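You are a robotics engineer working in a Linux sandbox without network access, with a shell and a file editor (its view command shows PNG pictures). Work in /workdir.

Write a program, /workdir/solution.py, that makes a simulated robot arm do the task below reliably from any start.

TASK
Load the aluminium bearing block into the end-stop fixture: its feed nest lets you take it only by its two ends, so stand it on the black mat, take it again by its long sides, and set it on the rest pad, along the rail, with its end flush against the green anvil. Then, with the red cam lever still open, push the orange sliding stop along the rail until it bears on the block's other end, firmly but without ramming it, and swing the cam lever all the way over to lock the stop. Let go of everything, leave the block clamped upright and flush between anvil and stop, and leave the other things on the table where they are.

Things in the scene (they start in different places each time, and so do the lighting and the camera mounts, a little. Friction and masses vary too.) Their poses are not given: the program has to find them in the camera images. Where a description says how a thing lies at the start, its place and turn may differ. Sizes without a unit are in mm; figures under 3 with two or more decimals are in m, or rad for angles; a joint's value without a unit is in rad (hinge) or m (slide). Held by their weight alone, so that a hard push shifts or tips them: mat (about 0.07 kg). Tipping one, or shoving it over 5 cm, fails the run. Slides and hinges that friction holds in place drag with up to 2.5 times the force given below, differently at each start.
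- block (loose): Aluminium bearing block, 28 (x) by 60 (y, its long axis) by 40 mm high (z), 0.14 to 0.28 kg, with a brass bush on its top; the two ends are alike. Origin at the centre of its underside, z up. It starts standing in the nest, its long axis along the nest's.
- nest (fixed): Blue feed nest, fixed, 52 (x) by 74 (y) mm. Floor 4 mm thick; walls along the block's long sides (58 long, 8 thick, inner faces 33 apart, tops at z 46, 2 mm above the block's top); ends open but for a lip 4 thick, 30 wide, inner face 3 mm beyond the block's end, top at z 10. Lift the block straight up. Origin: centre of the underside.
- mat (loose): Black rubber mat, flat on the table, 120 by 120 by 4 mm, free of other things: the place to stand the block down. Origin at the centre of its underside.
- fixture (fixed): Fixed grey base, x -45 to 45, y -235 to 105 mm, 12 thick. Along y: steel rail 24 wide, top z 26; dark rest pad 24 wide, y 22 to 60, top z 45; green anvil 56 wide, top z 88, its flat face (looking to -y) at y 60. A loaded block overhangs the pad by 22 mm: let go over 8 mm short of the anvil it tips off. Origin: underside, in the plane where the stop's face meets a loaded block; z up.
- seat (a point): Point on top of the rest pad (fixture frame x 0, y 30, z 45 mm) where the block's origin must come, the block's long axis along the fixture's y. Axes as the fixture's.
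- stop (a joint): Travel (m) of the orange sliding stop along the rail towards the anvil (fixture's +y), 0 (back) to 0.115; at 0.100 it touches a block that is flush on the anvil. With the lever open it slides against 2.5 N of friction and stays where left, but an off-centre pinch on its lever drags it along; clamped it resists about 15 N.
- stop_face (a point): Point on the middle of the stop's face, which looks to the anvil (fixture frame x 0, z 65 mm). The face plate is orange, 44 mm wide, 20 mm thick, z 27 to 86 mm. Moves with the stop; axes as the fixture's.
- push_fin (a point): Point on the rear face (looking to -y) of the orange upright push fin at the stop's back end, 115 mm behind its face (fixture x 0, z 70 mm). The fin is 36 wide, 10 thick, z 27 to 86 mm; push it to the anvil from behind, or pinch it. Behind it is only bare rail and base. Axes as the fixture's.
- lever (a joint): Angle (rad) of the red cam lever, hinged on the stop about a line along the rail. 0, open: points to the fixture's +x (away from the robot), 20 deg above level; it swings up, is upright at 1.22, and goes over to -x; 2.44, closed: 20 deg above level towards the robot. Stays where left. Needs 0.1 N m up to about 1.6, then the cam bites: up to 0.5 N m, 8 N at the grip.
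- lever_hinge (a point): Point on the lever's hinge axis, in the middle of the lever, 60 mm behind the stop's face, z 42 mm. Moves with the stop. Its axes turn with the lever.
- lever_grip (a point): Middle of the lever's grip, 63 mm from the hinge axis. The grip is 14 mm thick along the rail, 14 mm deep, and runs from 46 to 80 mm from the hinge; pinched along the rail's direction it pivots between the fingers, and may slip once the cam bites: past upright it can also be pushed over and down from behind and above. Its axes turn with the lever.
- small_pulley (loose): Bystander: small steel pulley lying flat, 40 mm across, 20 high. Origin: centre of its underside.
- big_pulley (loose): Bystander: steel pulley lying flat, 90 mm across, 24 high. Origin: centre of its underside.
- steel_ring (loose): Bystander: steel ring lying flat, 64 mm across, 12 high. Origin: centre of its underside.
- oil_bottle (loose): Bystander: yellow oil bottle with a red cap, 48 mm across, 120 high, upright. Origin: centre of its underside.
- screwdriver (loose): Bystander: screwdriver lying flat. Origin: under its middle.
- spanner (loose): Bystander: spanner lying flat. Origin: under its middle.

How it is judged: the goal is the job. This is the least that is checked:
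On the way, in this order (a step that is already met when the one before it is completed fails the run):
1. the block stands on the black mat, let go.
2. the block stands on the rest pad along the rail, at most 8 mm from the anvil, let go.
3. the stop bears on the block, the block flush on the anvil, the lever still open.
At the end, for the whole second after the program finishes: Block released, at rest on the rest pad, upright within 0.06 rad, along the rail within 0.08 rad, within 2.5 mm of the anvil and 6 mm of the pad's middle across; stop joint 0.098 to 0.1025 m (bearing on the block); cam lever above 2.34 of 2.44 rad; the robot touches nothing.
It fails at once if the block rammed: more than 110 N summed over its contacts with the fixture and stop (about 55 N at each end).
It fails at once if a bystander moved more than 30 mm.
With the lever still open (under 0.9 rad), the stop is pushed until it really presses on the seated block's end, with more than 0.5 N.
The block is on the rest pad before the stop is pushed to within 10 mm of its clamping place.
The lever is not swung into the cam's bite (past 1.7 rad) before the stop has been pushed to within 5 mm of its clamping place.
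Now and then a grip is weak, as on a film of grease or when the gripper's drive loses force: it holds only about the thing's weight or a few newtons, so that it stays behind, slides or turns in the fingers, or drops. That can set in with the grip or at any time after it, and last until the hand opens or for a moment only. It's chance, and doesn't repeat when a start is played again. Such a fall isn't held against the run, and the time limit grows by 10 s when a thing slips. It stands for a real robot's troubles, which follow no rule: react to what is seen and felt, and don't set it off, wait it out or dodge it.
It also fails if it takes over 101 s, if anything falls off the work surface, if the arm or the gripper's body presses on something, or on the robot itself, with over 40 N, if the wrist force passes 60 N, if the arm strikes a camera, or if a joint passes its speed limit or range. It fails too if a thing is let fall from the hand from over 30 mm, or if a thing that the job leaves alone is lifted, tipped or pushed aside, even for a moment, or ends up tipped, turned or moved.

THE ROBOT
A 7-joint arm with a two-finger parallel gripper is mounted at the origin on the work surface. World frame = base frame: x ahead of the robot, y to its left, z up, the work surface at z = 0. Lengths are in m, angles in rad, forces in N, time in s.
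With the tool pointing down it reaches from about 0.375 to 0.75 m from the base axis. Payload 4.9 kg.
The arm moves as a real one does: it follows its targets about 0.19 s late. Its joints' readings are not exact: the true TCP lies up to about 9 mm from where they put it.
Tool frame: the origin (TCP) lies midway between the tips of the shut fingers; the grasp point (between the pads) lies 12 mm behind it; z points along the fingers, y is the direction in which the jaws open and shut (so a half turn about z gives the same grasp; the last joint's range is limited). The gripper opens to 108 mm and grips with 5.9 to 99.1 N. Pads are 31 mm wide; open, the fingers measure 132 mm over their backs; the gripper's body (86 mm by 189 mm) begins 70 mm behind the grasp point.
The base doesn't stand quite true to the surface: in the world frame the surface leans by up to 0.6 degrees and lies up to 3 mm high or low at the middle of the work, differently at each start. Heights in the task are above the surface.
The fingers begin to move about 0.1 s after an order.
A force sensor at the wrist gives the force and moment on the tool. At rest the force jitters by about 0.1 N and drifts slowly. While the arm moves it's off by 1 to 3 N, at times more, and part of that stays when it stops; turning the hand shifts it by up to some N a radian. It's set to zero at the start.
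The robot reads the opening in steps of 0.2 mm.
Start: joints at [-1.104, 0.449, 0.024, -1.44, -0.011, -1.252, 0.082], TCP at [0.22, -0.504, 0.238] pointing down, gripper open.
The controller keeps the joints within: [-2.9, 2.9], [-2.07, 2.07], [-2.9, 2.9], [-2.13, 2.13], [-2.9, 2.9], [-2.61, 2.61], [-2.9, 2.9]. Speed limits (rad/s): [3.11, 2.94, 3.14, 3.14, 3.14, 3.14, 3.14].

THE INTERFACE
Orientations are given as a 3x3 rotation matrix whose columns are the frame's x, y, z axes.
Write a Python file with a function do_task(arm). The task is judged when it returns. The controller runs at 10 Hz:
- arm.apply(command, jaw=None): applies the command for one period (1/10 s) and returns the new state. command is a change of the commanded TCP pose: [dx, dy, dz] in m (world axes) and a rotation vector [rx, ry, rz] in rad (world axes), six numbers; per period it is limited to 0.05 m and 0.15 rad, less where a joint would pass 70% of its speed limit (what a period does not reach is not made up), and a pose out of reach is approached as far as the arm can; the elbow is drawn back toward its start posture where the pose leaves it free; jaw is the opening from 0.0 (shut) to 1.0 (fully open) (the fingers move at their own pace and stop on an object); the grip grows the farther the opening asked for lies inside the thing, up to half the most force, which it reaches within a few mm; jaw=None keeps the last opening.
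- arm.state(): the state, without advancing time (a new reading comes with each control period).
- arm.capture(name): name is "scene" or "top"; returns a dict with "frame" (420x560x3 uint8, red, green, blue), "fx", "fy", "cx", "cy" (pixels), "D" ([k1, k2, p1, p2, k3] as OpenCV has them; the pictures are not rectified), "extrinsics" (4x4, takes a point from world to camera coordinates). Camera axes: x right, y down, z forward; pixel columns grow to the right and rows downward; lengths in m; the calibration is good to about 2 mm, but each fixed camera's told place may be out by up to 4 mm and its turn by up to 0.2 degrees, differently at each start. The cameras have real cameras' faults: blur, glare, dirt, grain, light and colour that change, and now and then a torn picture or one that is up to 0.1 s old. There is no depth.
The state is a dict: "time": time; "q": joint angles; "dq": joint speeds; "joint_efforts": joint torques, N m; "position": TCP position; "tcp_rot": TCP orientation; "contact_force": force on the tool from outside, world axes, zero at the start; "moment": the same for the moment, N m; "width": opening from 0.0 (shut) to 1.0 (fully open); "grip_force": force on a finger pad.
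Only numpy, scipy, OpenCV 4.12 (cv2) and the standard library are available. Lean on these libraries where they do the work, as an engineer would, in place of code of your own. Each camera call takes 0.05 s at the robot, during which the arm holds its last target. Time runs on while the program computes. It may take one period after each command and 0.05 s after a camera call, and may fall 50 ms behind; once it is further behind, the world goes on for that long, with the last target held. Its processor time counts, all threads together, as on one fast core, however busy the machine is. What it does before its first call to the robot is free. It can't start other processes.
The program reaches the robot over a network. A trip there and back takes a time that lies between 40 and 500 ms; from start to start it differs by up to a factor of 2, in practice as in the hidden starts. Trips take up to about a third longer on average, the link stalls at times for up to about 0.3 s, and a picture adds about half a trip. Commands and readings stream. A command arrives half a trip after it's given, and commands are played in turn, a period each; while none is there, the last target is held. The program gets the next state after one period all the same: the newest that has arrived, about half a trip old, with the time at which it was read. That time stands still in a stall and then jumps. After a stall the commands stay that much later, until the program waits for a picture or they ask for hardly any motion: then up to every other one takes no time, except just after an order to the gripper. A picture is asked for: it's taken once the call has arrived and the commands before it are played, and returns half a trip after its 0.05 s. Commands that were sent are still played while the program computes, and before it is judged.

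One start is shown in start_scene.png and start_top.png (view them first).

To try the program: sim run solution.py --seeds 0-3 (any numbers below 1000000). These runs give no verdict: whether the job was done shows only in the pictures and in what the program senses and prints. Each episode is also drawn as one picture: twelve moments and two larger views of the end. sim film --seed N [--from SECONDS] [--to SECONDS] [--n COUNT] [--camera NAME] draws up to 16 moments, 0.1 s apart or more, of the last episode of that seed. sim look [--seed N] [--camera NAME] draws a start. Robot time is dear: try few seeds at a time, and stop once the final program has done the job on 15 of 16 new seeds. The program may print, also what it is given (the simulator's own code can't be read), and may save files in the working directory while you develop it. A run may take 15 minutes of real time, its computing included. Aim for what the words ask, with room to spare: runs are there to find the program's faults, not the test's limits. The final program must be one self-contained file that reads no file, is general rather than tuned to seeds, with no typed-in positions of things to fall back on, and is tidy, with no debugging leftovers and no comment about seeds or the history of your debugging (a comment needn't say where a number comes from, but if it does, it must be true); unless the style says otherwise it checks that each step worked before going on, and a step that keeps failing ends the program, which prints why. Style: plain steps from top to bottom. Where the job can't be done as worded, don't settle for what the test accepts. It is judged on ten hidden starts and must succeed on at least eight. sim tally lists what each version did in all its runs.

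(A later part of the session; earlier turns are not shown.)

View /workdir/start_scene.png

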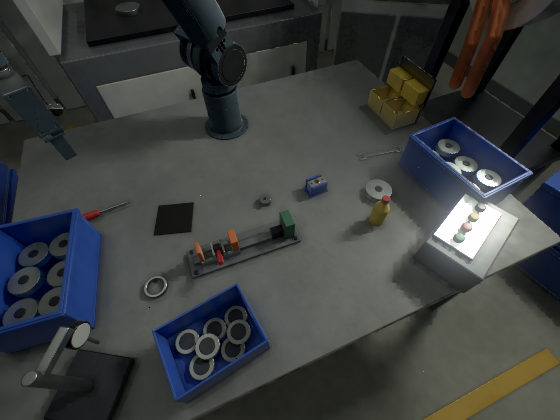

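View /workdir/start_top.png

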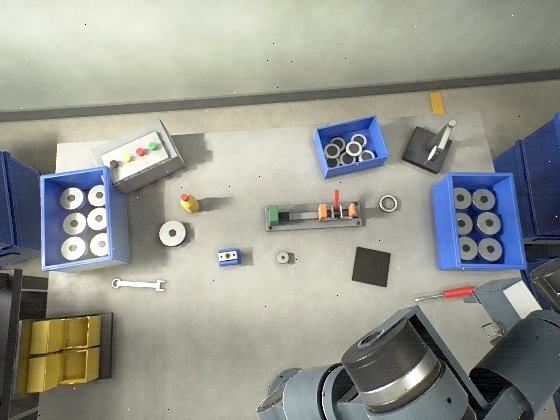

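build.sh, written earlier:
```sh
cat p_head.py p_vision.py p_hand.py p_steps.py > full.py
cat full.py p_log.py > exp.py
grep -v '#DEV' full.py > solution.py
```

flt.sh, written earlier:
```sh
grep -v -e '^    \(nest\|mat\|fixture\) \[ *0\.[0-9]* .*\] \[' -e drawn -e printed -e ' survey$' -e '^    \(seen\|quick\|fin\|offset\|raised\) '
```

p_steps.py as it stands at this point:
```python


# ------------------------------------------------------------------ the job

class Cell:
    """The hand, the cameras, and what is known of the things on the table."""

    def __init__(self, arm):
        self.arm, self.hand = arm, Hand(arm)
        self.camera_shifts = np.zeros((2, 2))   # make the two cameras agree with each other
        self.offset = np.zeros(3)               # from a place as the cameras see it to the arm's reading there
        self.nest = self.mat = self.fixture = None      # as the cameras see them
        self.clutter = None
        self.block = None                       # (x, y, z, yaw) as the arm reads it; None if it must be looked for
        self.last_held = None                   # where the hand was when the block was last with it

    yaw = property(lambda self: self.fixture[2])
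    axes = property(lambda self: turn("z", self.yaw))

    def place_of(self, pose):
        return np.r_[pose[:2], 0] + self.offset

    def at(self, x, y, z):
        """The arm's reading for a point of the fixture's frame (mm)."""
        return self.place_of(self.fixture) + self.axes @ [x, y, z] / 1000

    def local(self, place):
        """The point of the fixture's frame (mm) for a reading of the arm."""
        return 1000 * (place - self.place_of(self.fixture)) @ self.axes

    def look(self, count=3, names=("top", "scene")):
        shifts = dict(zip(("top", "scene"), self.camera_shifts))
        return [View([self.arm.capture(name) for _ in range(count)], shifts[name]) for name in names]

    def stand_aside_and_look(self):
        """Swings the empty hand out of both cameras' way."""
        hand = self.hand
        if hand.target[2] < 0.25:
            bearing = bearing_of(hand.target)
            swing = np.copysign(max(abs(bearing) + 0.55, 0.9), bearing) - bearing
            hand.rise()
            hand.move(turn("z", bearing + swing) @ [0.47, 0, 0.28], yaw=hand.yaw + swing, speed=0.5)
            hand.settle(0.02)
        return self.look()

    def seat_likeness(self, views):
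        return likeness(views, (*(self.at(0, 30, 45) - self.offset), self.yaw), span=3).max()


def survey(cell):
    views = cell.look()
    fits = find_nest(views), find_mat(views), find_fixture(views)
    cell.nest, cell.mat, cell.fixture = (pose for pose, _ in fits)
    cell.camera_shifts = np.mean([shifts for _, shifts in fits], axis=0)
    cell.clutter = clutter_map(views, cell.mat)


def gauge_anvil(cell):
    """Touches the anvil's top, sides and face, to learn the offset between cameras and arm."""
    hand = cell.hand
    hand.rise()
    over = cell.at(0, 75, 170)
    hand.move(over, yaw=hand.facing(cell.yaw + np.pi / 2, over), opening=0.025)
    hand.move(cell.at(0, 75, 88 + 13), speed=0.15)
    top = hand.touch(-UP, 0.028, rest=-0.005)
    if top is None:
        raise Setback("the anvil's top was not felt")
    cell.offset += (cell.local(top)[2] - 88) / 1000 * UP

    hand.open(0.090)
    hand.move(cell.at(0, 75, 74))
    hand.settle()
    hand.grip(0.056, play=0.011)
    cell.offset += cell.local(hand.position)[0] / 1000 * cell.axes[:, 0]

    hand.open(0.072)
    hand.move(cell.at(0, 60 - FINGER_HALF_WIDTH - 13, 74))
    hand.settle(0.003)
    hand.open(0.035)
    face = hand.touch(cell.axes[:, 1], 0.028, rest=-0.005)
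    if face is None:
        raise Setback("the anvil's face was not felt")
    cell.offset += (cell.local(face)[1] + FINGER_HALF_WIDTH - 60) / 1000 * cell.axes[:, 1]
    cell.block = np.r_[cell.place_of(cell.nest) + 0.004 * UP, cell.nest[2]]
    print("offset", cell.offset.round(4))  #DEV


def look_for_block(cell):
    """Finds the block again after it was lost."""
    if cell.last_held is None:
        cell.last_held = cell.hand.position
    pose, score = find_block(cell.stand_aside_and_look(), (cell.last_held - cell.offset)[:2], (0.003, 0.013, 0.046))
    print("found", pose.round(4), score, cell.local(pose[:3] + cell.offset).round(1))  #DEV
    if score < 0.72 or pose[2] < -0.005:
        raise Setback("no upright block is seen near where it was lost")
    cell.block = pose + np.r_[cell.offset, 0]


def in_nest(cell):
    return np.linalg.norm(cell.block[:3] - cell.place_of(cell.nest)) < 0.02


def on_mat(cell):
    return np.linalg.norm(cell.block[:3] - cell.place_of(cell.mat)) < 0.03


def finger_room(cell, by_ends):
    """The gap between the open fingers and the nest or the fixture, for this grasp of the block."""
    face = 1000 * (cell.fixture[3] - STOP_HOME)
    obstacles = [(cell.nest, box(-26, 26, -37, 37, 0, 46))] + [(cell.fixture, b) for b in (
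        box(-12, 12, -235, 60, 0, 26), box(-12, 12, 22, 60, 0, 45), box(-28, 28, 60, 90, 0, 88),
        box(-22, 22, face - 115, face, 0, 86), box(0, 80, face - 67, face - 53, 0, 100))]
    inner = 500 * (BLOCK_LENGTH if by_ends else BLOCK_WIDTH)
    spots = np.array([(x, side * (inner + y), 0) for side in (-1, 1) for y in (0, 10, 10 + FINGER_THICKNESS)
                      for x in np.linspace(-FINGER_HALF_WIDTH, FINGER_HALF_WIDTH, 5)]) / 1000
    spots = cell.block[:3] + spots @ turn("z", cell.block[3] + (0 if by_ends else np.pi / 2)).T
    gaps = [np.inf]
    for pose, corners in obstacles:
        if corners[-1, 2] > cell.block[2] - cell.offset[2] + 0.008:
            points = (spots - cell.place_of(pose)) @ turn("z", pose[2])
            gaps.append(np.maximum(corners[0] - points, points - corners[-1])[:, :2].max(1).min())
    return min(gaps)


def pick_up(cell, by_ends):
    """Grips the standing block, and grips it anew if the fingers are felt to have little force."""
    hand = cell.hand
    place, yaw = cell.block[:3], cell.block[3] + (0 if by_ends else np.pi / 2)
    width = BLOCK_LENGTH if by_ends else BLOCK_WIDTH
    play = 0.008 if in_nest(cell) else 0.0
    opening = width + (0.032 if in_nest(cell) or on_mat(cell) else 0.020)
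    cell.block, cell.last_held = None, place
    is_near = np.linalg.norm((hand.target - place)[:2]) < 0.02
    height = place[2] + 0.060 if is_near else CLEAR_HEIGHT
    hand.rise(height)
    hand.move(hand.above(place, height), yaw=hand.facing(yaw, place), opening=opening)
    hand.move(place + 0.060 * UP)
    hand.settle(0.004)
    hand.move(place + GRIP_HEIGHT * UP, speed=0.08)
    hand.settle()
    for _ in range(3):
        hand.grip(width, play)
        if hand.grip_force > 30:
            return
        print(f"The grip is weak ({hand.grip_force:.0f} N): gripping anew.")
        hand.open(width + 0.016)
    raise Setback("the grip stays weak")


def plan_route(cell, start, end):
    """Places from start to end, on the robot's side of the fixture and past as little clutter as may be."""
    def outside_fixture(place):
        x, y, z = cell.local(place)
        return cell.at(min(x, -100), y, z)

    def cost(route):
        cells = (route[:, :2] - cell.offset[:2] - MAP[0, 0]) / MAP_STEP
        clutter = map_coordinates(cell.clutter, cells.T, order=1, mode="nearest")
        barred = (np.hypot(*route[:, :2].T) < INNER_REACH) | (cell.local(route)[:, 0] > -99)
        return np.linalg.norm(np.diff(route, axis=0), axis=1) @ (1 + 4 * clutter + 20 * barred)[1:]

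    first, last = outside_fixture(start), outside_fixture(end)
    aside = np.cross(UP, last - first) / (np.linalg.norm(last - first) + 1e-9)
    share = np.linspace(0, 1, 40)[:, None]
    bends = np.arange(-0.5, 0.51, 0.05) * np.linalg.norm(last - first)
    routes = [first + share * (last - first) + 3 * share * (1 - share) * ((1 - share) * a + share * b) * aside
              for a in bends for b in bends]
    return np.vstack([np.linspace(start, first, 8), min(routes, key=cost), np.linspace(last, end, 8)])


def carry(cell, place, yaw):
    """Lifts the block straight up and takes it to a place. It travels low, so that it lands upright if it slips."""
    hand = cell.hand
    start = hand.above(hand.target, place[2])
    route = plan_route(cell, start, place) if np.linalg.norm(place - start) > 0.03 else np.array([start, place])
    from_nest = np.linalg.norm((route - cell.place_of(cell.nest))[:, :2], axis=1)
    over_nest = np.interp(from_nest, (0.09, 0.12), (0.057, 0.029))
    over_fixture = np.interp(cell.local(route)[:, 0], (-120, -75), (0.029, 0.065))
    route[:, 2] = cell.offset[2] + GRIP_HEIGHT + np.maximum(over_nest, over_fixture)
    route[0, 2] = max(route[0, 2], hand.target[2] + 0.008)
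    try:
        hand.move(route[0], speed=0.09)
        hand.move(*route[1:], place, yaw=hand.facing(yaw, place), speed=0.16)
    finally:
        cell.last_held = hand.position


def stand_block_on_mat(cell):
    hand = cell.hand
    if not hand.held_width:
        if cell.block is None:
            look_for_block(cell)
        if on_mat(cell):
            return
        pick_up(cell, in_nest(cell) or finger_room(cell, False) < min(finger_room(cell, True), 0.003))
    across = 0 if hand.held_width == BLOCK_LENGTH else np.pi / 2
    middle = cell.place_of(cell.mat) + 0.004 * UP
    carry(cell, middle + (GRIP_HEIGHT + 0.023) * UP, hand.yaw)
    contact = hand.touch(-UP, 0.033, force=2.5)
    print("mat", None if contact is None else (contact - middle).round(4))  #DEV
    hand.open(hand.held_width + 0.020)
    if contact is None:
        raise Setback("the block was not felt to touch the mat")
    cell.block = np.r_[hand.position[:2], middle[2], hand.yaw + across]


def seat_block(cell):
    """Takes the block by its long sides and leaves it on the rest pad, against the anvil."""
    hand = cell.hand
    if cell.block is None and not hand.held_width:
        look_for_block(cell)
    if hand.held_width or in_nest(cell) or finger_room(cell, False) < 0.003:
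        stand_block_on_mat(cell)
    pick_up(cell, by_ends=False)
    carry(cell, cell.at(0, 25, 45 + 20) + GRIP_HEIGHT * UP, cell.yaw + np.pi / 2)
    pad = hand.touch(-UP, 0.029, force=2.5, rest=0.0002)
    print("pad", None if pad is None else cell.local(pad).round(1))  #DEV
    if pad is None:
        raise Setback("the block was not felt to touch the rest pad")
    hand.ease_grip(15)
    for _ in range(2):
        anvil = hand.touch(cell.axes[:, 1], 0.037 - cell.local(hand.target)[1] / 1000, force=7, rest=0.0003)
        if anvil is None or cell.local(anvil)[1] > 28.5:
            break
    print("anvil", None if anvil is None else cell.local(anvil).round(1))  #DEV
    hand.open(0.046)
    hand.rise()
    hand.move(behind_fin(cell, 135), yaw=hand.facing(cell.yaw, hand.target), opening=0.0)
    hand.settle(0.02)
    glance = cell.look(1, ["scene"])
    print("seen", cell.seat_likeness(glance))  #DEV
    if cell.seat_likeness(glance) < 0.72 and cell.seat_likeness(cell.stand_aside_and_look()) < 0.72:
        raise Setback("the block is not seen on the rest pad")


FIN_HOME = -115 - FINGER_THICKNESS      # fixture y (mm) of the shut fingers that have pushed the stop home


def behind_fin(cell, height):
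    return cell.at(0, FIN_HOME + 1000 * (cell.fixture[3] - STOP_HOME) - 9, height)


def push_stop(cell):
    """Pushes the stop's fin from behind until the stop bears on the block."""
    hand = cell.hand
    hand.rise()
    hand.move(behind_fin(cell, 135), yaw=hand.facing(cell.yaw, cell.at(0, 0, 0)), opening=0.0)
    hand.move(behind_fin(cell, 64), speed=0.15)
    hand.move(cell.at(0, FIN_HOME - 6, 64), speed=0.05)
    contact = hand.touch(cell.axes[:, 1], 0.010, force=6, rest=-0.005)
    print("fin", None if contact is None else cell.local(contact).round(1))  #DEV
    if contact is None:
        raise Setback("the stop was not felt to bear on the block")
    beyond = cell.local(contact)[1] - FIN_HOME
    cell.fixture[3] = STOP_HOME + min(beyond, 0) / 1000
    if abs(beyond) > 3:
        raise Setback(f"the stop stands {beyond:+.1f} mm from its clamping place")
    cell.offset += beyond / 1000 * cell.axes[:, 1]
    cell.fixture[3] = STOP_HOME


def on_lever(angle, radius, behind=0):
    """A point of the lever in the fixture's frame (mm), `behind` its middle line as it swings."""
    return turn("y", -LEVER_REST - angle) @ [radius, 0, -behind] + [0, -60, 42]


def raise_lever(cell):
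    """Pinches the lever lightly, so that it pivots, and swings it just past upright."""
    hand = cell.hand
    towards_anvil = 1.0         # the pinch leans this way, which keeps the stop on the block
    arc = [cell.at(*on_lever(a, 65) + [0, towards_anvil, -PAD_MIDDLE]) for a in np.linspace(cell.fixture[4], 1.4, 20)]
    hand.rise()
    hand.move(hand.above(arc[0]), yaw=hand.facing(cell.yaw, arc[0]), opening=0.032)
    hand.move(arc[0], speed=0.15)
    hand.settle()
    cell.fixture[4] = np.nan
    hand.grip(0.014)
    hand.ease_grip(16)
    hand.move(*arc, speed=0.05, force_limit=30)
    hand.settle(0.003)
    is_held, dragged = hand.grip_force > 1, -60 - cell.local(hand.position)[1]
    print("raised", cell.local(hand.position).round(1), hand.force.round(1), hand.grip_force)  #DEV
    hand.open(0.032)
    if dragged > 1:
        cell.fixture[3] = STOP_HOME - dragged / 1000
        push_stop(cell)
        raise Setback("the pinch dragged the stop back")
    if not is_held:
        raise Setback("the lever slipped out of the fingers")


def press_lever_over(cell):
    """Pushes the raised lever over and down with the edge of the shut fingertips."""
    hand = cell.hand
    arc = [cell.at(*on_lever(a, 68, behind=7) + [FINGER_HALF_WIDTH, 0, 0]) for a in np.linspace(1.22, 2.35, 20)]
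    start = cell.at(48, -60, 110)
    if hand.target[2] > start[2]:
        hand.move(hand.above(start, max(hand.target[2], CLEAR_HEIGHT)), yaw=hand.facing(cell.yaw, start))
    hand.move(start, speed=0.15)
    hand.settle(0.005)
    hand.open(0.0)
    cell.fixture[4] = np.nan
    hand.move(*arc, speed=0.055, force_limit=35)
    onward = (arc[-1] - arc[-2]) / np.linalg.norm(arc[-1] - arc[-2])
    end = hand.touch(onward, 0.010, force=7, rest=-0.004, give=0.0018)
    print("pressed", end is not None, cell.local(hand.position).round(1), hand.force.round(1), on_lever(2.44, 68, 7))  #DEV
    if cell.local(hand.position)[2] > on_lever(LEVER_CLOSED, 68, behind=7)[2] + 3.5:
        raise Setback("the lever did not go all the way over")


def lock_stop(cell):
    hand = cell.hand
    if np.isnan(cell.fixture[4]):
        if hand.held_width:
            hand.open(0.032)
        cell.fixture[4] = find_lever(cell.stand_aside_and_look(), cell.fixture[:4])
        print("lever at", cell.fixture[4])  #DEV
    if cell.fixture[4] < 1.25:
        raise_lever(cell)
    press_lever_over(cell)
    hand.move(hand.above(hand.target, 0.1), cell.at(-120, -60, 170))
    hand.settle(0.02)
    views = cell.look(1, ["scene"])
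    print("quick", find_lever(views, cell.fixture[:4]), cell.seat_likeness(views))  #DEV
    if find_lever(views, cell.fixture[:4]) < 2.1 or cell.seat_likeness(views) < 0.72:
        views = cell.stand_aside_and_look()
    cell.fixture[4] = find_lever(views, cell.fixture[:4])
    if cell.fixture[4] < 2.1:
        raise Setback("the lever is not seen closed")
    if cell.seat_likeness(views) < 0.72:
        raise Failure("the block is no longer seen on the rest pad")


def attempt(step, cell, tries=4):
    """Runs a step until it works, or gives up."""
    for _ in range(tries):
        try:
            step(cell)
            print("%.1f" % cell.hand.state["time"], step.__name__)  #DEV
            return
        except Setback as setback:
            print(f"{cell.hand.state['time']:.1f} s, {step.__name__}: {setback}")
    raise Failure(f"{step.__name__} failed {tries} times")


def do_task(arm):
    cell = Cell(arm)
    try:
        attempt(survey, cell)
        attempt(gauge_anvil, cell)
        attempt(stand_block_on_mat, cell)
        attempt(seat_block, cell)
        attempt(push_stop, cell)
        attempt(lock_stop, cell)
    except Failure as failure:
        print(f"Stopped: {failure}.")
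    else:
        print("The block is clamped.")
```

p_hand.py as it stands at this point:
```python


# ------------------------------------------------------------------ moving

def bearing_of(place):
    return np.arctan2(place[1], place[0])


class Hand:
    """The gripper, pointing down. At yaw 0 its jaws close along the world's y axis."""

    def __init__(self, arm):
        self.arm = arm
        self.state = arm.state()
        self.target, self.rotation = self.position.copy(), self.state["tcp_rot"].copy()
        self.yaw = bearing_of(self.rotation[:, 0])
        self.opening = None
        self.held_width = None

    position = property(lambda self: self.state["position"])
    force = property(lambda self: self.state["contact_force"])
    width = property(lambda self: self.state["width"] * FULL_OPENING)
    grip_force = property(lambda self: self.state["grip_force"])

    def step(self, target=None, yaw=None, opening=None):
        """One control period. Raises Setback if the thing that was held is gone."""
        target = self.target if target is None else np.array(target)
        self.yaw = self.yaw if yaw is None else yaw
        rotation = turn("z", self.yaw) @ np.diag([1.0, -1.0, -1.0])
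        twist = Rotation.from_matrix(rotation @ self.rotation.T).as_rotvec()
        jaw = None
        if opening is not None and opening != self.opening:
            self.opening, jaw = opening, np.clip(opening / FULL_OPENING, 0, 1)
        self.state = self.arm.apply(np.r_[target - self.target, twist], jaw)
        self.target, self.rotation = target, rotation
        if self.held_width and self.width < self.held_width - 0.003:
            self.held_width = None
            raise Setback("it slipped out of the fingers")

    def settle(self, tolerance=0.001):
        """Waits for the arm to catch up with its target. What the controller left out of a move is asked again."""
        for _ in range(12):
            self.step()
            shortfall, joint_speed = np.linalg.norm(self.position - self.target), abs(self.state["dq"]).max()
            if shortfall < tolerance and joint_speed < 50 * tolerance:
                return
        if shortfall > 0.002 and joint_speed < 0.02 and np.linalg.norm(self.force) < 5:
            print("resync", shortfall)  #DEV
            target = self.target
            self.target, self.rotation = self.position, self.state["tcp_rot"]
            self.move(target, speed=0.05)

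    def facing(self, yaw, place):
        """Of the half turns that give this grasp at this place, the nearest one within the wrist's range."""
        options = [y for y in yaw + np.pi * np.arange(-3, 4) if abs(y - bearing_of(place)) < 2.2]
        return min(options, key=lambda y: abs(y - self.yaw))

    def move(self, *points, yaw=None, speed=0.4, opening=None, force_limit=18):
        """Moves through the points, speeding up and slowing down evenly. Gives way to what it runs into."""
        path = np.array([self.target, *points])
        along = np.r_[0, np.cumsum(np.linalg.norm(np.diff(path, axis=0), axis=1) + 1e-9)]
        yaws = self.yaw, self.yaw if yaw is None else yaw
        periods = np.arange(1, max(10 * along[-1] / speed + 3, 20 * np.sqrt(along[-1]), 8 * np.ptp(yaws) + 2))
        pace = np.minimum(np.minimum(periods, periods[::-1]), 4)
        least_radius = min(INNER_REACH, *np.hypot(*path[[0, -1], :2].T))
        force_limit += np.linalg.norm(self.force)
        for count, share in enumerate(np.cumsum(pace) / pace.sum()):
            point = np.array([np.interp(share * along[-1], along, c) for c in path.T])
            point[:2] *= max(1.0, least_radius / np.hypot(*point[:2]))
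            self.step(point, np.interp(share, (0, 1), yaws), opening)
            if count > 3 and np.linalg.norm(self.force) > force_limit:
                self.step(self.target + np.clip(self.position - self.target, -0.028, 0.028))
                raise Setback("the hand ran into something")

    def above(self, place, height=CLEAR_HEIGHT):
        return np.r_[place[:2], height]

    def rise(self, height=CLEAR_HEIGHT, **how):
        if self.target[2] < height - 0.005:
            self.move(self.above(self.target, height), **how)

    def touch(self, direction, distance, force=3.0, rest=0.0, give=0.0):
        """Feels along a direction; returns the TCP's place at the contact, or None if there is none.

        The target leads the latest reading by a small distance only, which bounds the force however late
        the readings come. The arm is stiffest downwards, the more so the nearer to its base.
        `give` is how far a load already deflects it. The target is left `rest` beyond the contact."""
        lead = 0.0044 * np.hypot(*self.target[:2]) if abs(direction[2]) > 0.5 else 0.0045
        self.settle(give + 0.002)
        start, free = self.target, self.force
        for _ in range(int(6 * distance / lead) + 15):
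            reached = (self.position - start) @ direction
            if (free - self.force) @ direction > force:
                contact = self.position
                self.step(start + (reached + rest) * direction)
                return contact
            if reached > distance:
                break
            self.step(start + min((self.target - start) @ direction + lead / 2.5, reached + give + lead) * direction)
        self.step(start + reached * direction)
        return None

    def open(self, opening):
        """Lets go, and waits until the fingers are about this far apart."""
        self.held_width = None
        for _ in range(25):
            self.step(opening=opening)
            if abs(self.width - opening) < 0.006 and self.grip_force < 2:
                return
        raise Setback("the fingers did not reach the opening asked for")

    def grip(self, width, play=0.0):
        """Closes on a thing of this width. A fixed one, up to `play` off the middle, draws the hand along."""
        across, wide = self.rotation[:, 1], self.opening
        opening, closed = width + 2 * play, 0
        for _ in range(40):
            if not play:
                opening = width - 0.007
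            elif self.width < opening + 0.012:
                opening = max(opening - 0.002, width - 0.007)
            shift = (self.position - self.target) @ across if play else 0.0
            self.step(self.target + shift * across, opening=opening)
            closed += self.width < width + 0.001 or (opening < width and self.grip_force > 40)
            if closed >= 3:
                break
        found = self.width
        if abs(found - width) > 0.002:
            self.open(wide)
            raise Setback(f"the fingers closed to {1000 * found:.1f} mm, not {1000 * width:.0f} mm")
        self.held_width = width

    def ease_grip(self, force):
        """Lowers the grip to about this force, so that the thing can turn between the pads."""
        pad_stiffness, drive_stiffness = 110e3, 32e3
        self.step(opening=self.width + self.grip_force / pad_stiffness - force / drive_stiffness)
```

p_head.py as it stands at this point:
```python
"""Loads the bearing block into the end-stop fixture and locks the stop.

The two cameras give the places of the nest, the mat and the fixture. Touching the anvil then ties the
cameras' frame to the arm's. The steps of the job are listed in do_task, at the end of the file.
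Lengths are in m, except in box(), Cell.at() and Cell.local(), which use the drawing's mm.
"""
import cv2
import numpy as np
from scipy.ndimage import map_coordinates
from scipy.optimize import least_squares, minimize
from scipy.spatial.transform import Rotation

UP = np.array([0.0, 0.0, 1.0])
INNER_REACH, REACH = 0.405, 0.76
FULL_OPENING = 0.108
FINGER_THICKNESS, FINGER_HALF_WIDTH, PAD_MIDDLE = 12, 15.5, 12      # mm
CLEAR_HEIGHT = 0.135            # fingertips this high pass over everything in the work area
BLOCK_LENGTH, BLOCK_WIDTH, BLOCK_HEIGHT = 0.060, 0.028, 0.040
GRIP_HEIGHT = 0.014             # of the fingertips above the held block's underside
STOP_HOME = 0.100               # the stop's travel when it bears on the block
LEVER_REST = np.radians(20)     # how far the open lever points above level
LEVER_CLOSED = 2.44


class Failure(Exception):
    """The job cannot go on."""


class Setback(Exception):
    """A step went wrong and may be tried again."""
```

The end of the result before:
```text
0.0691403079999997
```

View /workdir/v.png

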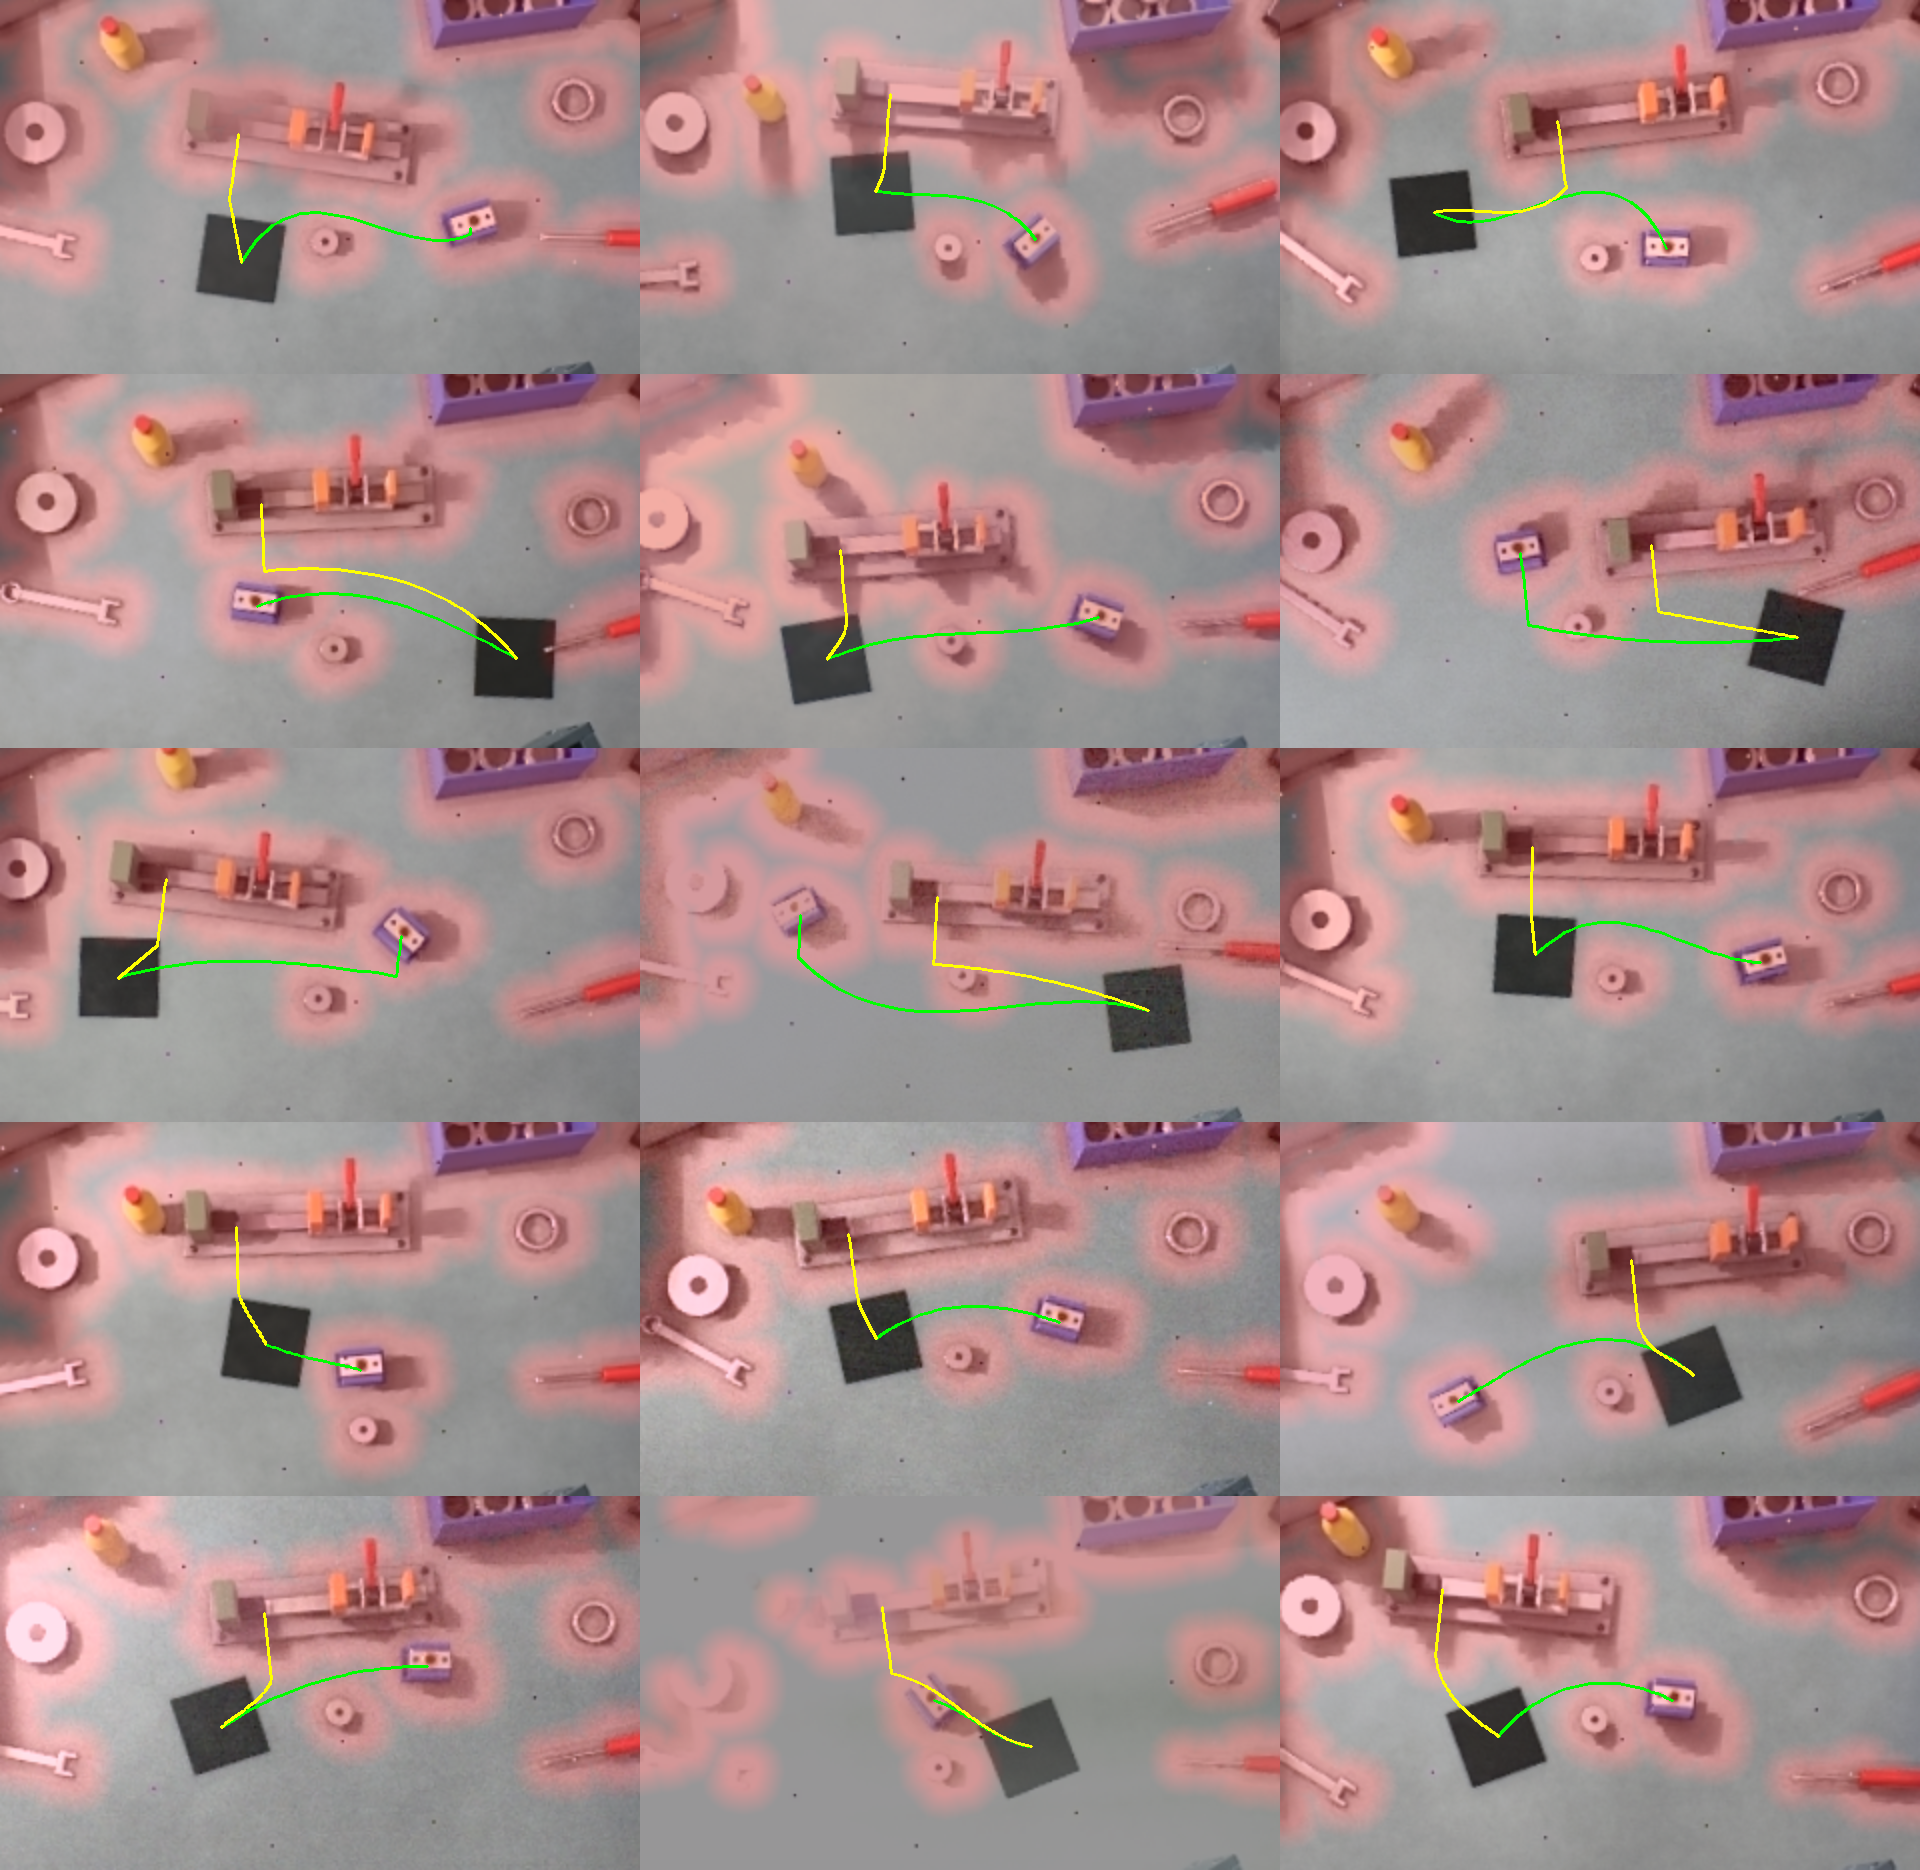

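```bash
cd /workdir; python3 - <<'E'
s=open('p_steps.py').read()
def rep(a,b):
    global s
    assert a in s,a
    s=s.replace(a,b)
rep('''        self.last_held = None                   # where the hand was when the block was last with it
''','')
rep('''    if cell.last_held is None:
        cell.last_held = cell.hand.position
    pose, score = find_block(cell.stand_aside_and_look(), (cell.last_held - cell.offset)[:2], (0.003, 0.013, 0.046))
''','''    near = (cell.hand.last_held_at - cell.offset)[:2]
    pose, score = find_block(cell.stand_aside_and_look(), near, heights=(0.003, 0.013, 0.046))
''')
rep("cell.block, cell.last_held = None, place","cell.block, hand.last_held_at = None, place")
rep("min(x, -100)","min(x, -BESIDE_FIXTURE)");rep("> -99)","> 1 - BESIDE_FIXTURE)")
rep('''        cells = (route[:, :2] - cell.offset[:2] - MAP[0, 0]) / MAP_STEP
        clutter = map_coordinates(cell.clutter, cells.T, order=1, mode="nearest")
''','')
rep("4 * clutter + 20","4 * cell.clutter_along(route) + 20")
rep('''    def look(self''','''    def clutter_along(self, route):
        cells = (route[:, :2] - self.offset[:2] - MAP[0, 0]) / MAP_STEP
        return map_coordinates(self.clutter, cells.T, order=1, mode="nearest")

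    def look(self''')
rep('''    over_fixture = np.interp(cell.local(route)[:, 0], (-120, -75), (0.029, 0.065))
    route[:, 2] = cell.offset[2] + GRIP_HEIGHT + np.maximum(over_nest, over_fixture)
''','''    over_clutter = np.interp(cell.clutter_along(route), (0.6, 1), (0.029, 0.042))
    over_fixture = np.interp(cell.local(route)[:, 0], (-BESIDE_FIXTURE, -60), (0.029, 0.065))
    route[:, 2] = cell.offset[2] + GRIP_HEIGHT + np.max([over_nest, over_clutter, over_fixture], axis=0)
''')
rep('''    try:
        hand.move(route[0], speed=0.09)
        hand.move(*route[1:], place, yaw=hand.facing(yaw, place), speed=0.16)
    finally:
        cell.last_held = hand.position
''','''    hand.move(route[0], speed=0.09)
    hand.move(*route[1:], place, yaw=hand.facing(yaw, place), speed=0.16)
''')
rep('''    start = hand.above(hand.target, place[2])
    route = plan_route(cell, start, place) if np.linalg.norm(place - start) > 0.03 else np.array([start, place])
''','''    route = plan_route(cell, hand.above(hand.target, place[2]), place)
''')
rep('''    carry(cell, cell.at(0, 25, 45 + 20) + GRIP_HEIGHT * UP, cell.yaw + np.pi / 2)
''','''    over_pad = cell.at(0, 25, 45 + 20) + GRIP_HEIGHT * UP
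    if np.linalg.norm(hand.target - over_pad) > 0.04:
        carry(cell, over_pad - 0.065 * cell.axes[:, 0], cell.yaw + np.pi / 2)
    hand.rise(over_pad[2], speed=0.09)
    hand.move(over_pad, yaw=hand.facing(cell.yaw + np.pi / 2, over_pad), speed=0.12)
''')
open('p_steps.py','w').write(s)
s=open('p_hand.py').read()
rep("        self.held_width = None\n\n    position","        self.held_width = None\n        self.last_held_at = self.position\n\n    position")
rep('''of the fingers")
''','''of the fingers")
        if self.held_width:
            self.last_held_at = self.position
''')
open('p_hand.py','w').write(s)
s=open('p_head.py').read()
rep("BLOCK_LENGTH,","BESIDE_FIXTURE = 88             # mm from the rail's middle at which the carried block clears the fixture\nBLOCK_LENGTH,")
open('p_head.py','w').write(s)
E
sh build.sh;  (cat full.py; echo "SALT=0;W60=(14,32);W28=(8,26)"; cat p_inj.py p_log.py) > inj.py; sim run inj.py --seeds 11-14 | sh flt.sh
```

```text
seed 11: stopped at 49.54 s: the force at the wrist passed 60 N (49.54 s, 1.91 s of it while the program computed)
  peaks (forces smoothed over 0.04 s; joint_speed as a share of its limit): {'wrist_N': 62.7, 'joint_speed': 0.36}
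    {60: np.int64(22), 28: np.int64(21)}
    18.4 gauge_anvil
    The grip is weak (21 N): gripping anew.
    The grip is weak (28 N): gripping anew.
    INJECT 28.9 [ 0.454 -0.034  0.057]
    29.7 s, stand_block_on_mat: it slipped out of the fingers
    found [ 0.4267 -0.0945  0.0075  2.2197] 0.8688539266586304 [-234.9 -154.3    7.5]
    31.7 stand_block_on_mat
    INJECT 40.7 [0.486 0.01  0.067]
    41.6 s, seat_block: it slipped out of the fingers
    found [ 0.5693  0.0927 -0.0032  1.8121] 0.7503526210784912 [-66.9  10.5  -3.2]
    Traceback (most recent call last):
      File "/workdir/inj.py", line 819, in do_task
        try: _do_task(l)
             ~~~~~~~~^^^
      File "/workdir/inj.py", line 806, in do_task
        _plain(I())
        ~~~~~~^^^^^
      File "/workdir/inj.py", line 778, in do_task
        attempt(seat_block, cell)
        ~~~~~~~^^^^^^^^^^^^^^^^^^
      File "/workdir/inj.py", line 764, in attempt
        step(cell)
        ~~~~^^^^^^
      File "/workdir/inj.py", line 636, in seat_block
        pick_up(cell, by_ends=False)
        ~~~~~~~^^^^^^^^^^^^^^^^^^^^^
      File "/workdir/inj.py", line 566, in pick_up
        hand.move(place + GRIP_HEIGHT * UP, speed=0.08)
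        ~~~~~~~~~^^^^^^^^^^^^^^^^^^^^^^^^^^^^^^^^^^^^^^
      File "/workdir/inj.py", line 360, in move
        self.step(point, np.interp(share, (0, 1), yaws), opening)
        ~~~~~~~~~^^^^^^^^^^^^^^^^^^^^^^^^^^^^^^^^^^^^^^^^^^^^^^^^
      File "/workdir/inj.py", line 322, in step
        self.state = self.arm.apply(np.r_[target - self.target, twist], jaw)
                     ~~~~~~~~~~~~~~^^^^^^^^^^^^^^^^^^^^^^^^^^^^^^^^^^^^^^^^^
      File "/workdir/inj.py", line 805, in apply
        return arm.apply(c,jaw)
               ~~~~~~~~~^^^^^^^
      File "/workdir/inj.py", line 815, in apply
        r=arm.apply(c,jaw); s.rows.append((np.array(c),jaw,r)); return r
    Over: ended
    
    log 15
seed 12: ran (75.33 s, 1.83 s of it while the program computed)
  peaks (forces smoothed over 0.04 s; joint_speed as a share of its limit): {'wrist_N': 22.33, 'joint_speed': 0.63}
    {60: np.int64(27), 28: np.int64(14)}
    16.5 gauge_anvil
    INJECT 24.6 [0.495 0.085 0.041]
    25.4 s, stand_block_on_mat: it slipped out of the fingers
    found [0.4456 0.1518 0.0035 2.8753] 0.9443265199661255 [-205.   -80.9    3.5]
    27.2 stand_block_on_mat
    INJECT 34.4 [0.449 0.174 0.043]
    35.2 s, seat_block: it slipped out of the fingers
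    found [5.0730e-01 2.3230e-01 2.3000e-03 2.8048e+00] 0.9456783533096313 [-151.7    5.5    2.3]
    pad [ 0.1 24.8 62.4]
    anvil [ 0.  30.9 62.5]
    53.4 seat_block
    57.9 push_stop
    pressed False [-45.4 -60.6  72.4] [ 7.2 -2.5 11.6] [-61.40133078 -60.          72.04790473]
    73.6 lock_stop
    The block is clamped.
    log 17
seed 13: ran (83.18 s, 1.82 s of it while the program computed)
  peaks (forces smoothed over 0.04 s; joint_speed as a share of its limit): {'wrist_N': 21.63, 'joint_speed': 0.61}
    {60: np.int64(23), 28: np.int64(11)}
    15.4 gauge_anvil
    INJECT 23.1 [ 0.544 -0.059  0.062]
    24.0 s, stand_block_on_mat: it slipped out of the fingers
    found [0.5038 0.0384 0.0023 0.0464] 0.9279050827026367 [-125.3   -6.7    2.3]
    INJECT 33.0 [0.505 0.046 0.041]
    33.8 s, stand_block_on_mat: it slipped out of the fingers
    found [0.5014 0.0667 0.0022 0.0605] 0.9371954202651978 [-124.8   21.6    2.2]
    mat [ 0.0001 -0.0003  0.017 ]
    49.2 stand_block_on_mat
    pad [ 0.1 24.8 58.1]
    anvil [ 0.3 29.8 58.2]
    63.7 seat_block
    68.5 push_stop
    pressed True [-47.1 -60.1  71.6] [ 1.7  2.6 19.4] [-61.40133078 -60.          72.04790473]
    81.5 lock_stop
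    The block is clamped.
    log 16
seed 14: ran (89.38 s, 1.86 s of it while the program computed)
  peaks (forces smoothed over 0.04 s; joint_speed as a share of its limit): {'wrist_N': 25.39, 'joint_speed': 0.56}
    {60: np.int64(24), 28: np.int64(15)}
    15.6 gauge_anvil
    INJECT 24.9 [0.442 0.118 0.051]
    25.8 s, stand_block_on_mat: it slipped out of the fingers
    found [0.4632 0.0395 0.0018 0.4464] 0.929965615272522 [-120.   125.5    1.8]
    INJECT 36.3 [0.47  0.034 0.042]
    37.1 s, stand_block_on_mat: it slipped out of the fingers
    found [ 0.4718 -0.0544  0.0022  0.5272] 0.9315261244773865 [-121.8   31.3    2.2]
    mat [ 0.     -0.0002  0.0163]
    54.4 stand_block_on_mat
    pad [ 0.1 24.7 59.5]
    anvil [ 0.3 29.8 59.4]
    69.0 seat_block
    74.7 push_stop
    pressed True [-46.1 -60.7  72. ] [ 5.5  2.3 17.1] [-61.40133078 -60.          72.04790473]
    87.6 lock_stop
    The block is clamped.
    log 18
4 run
```

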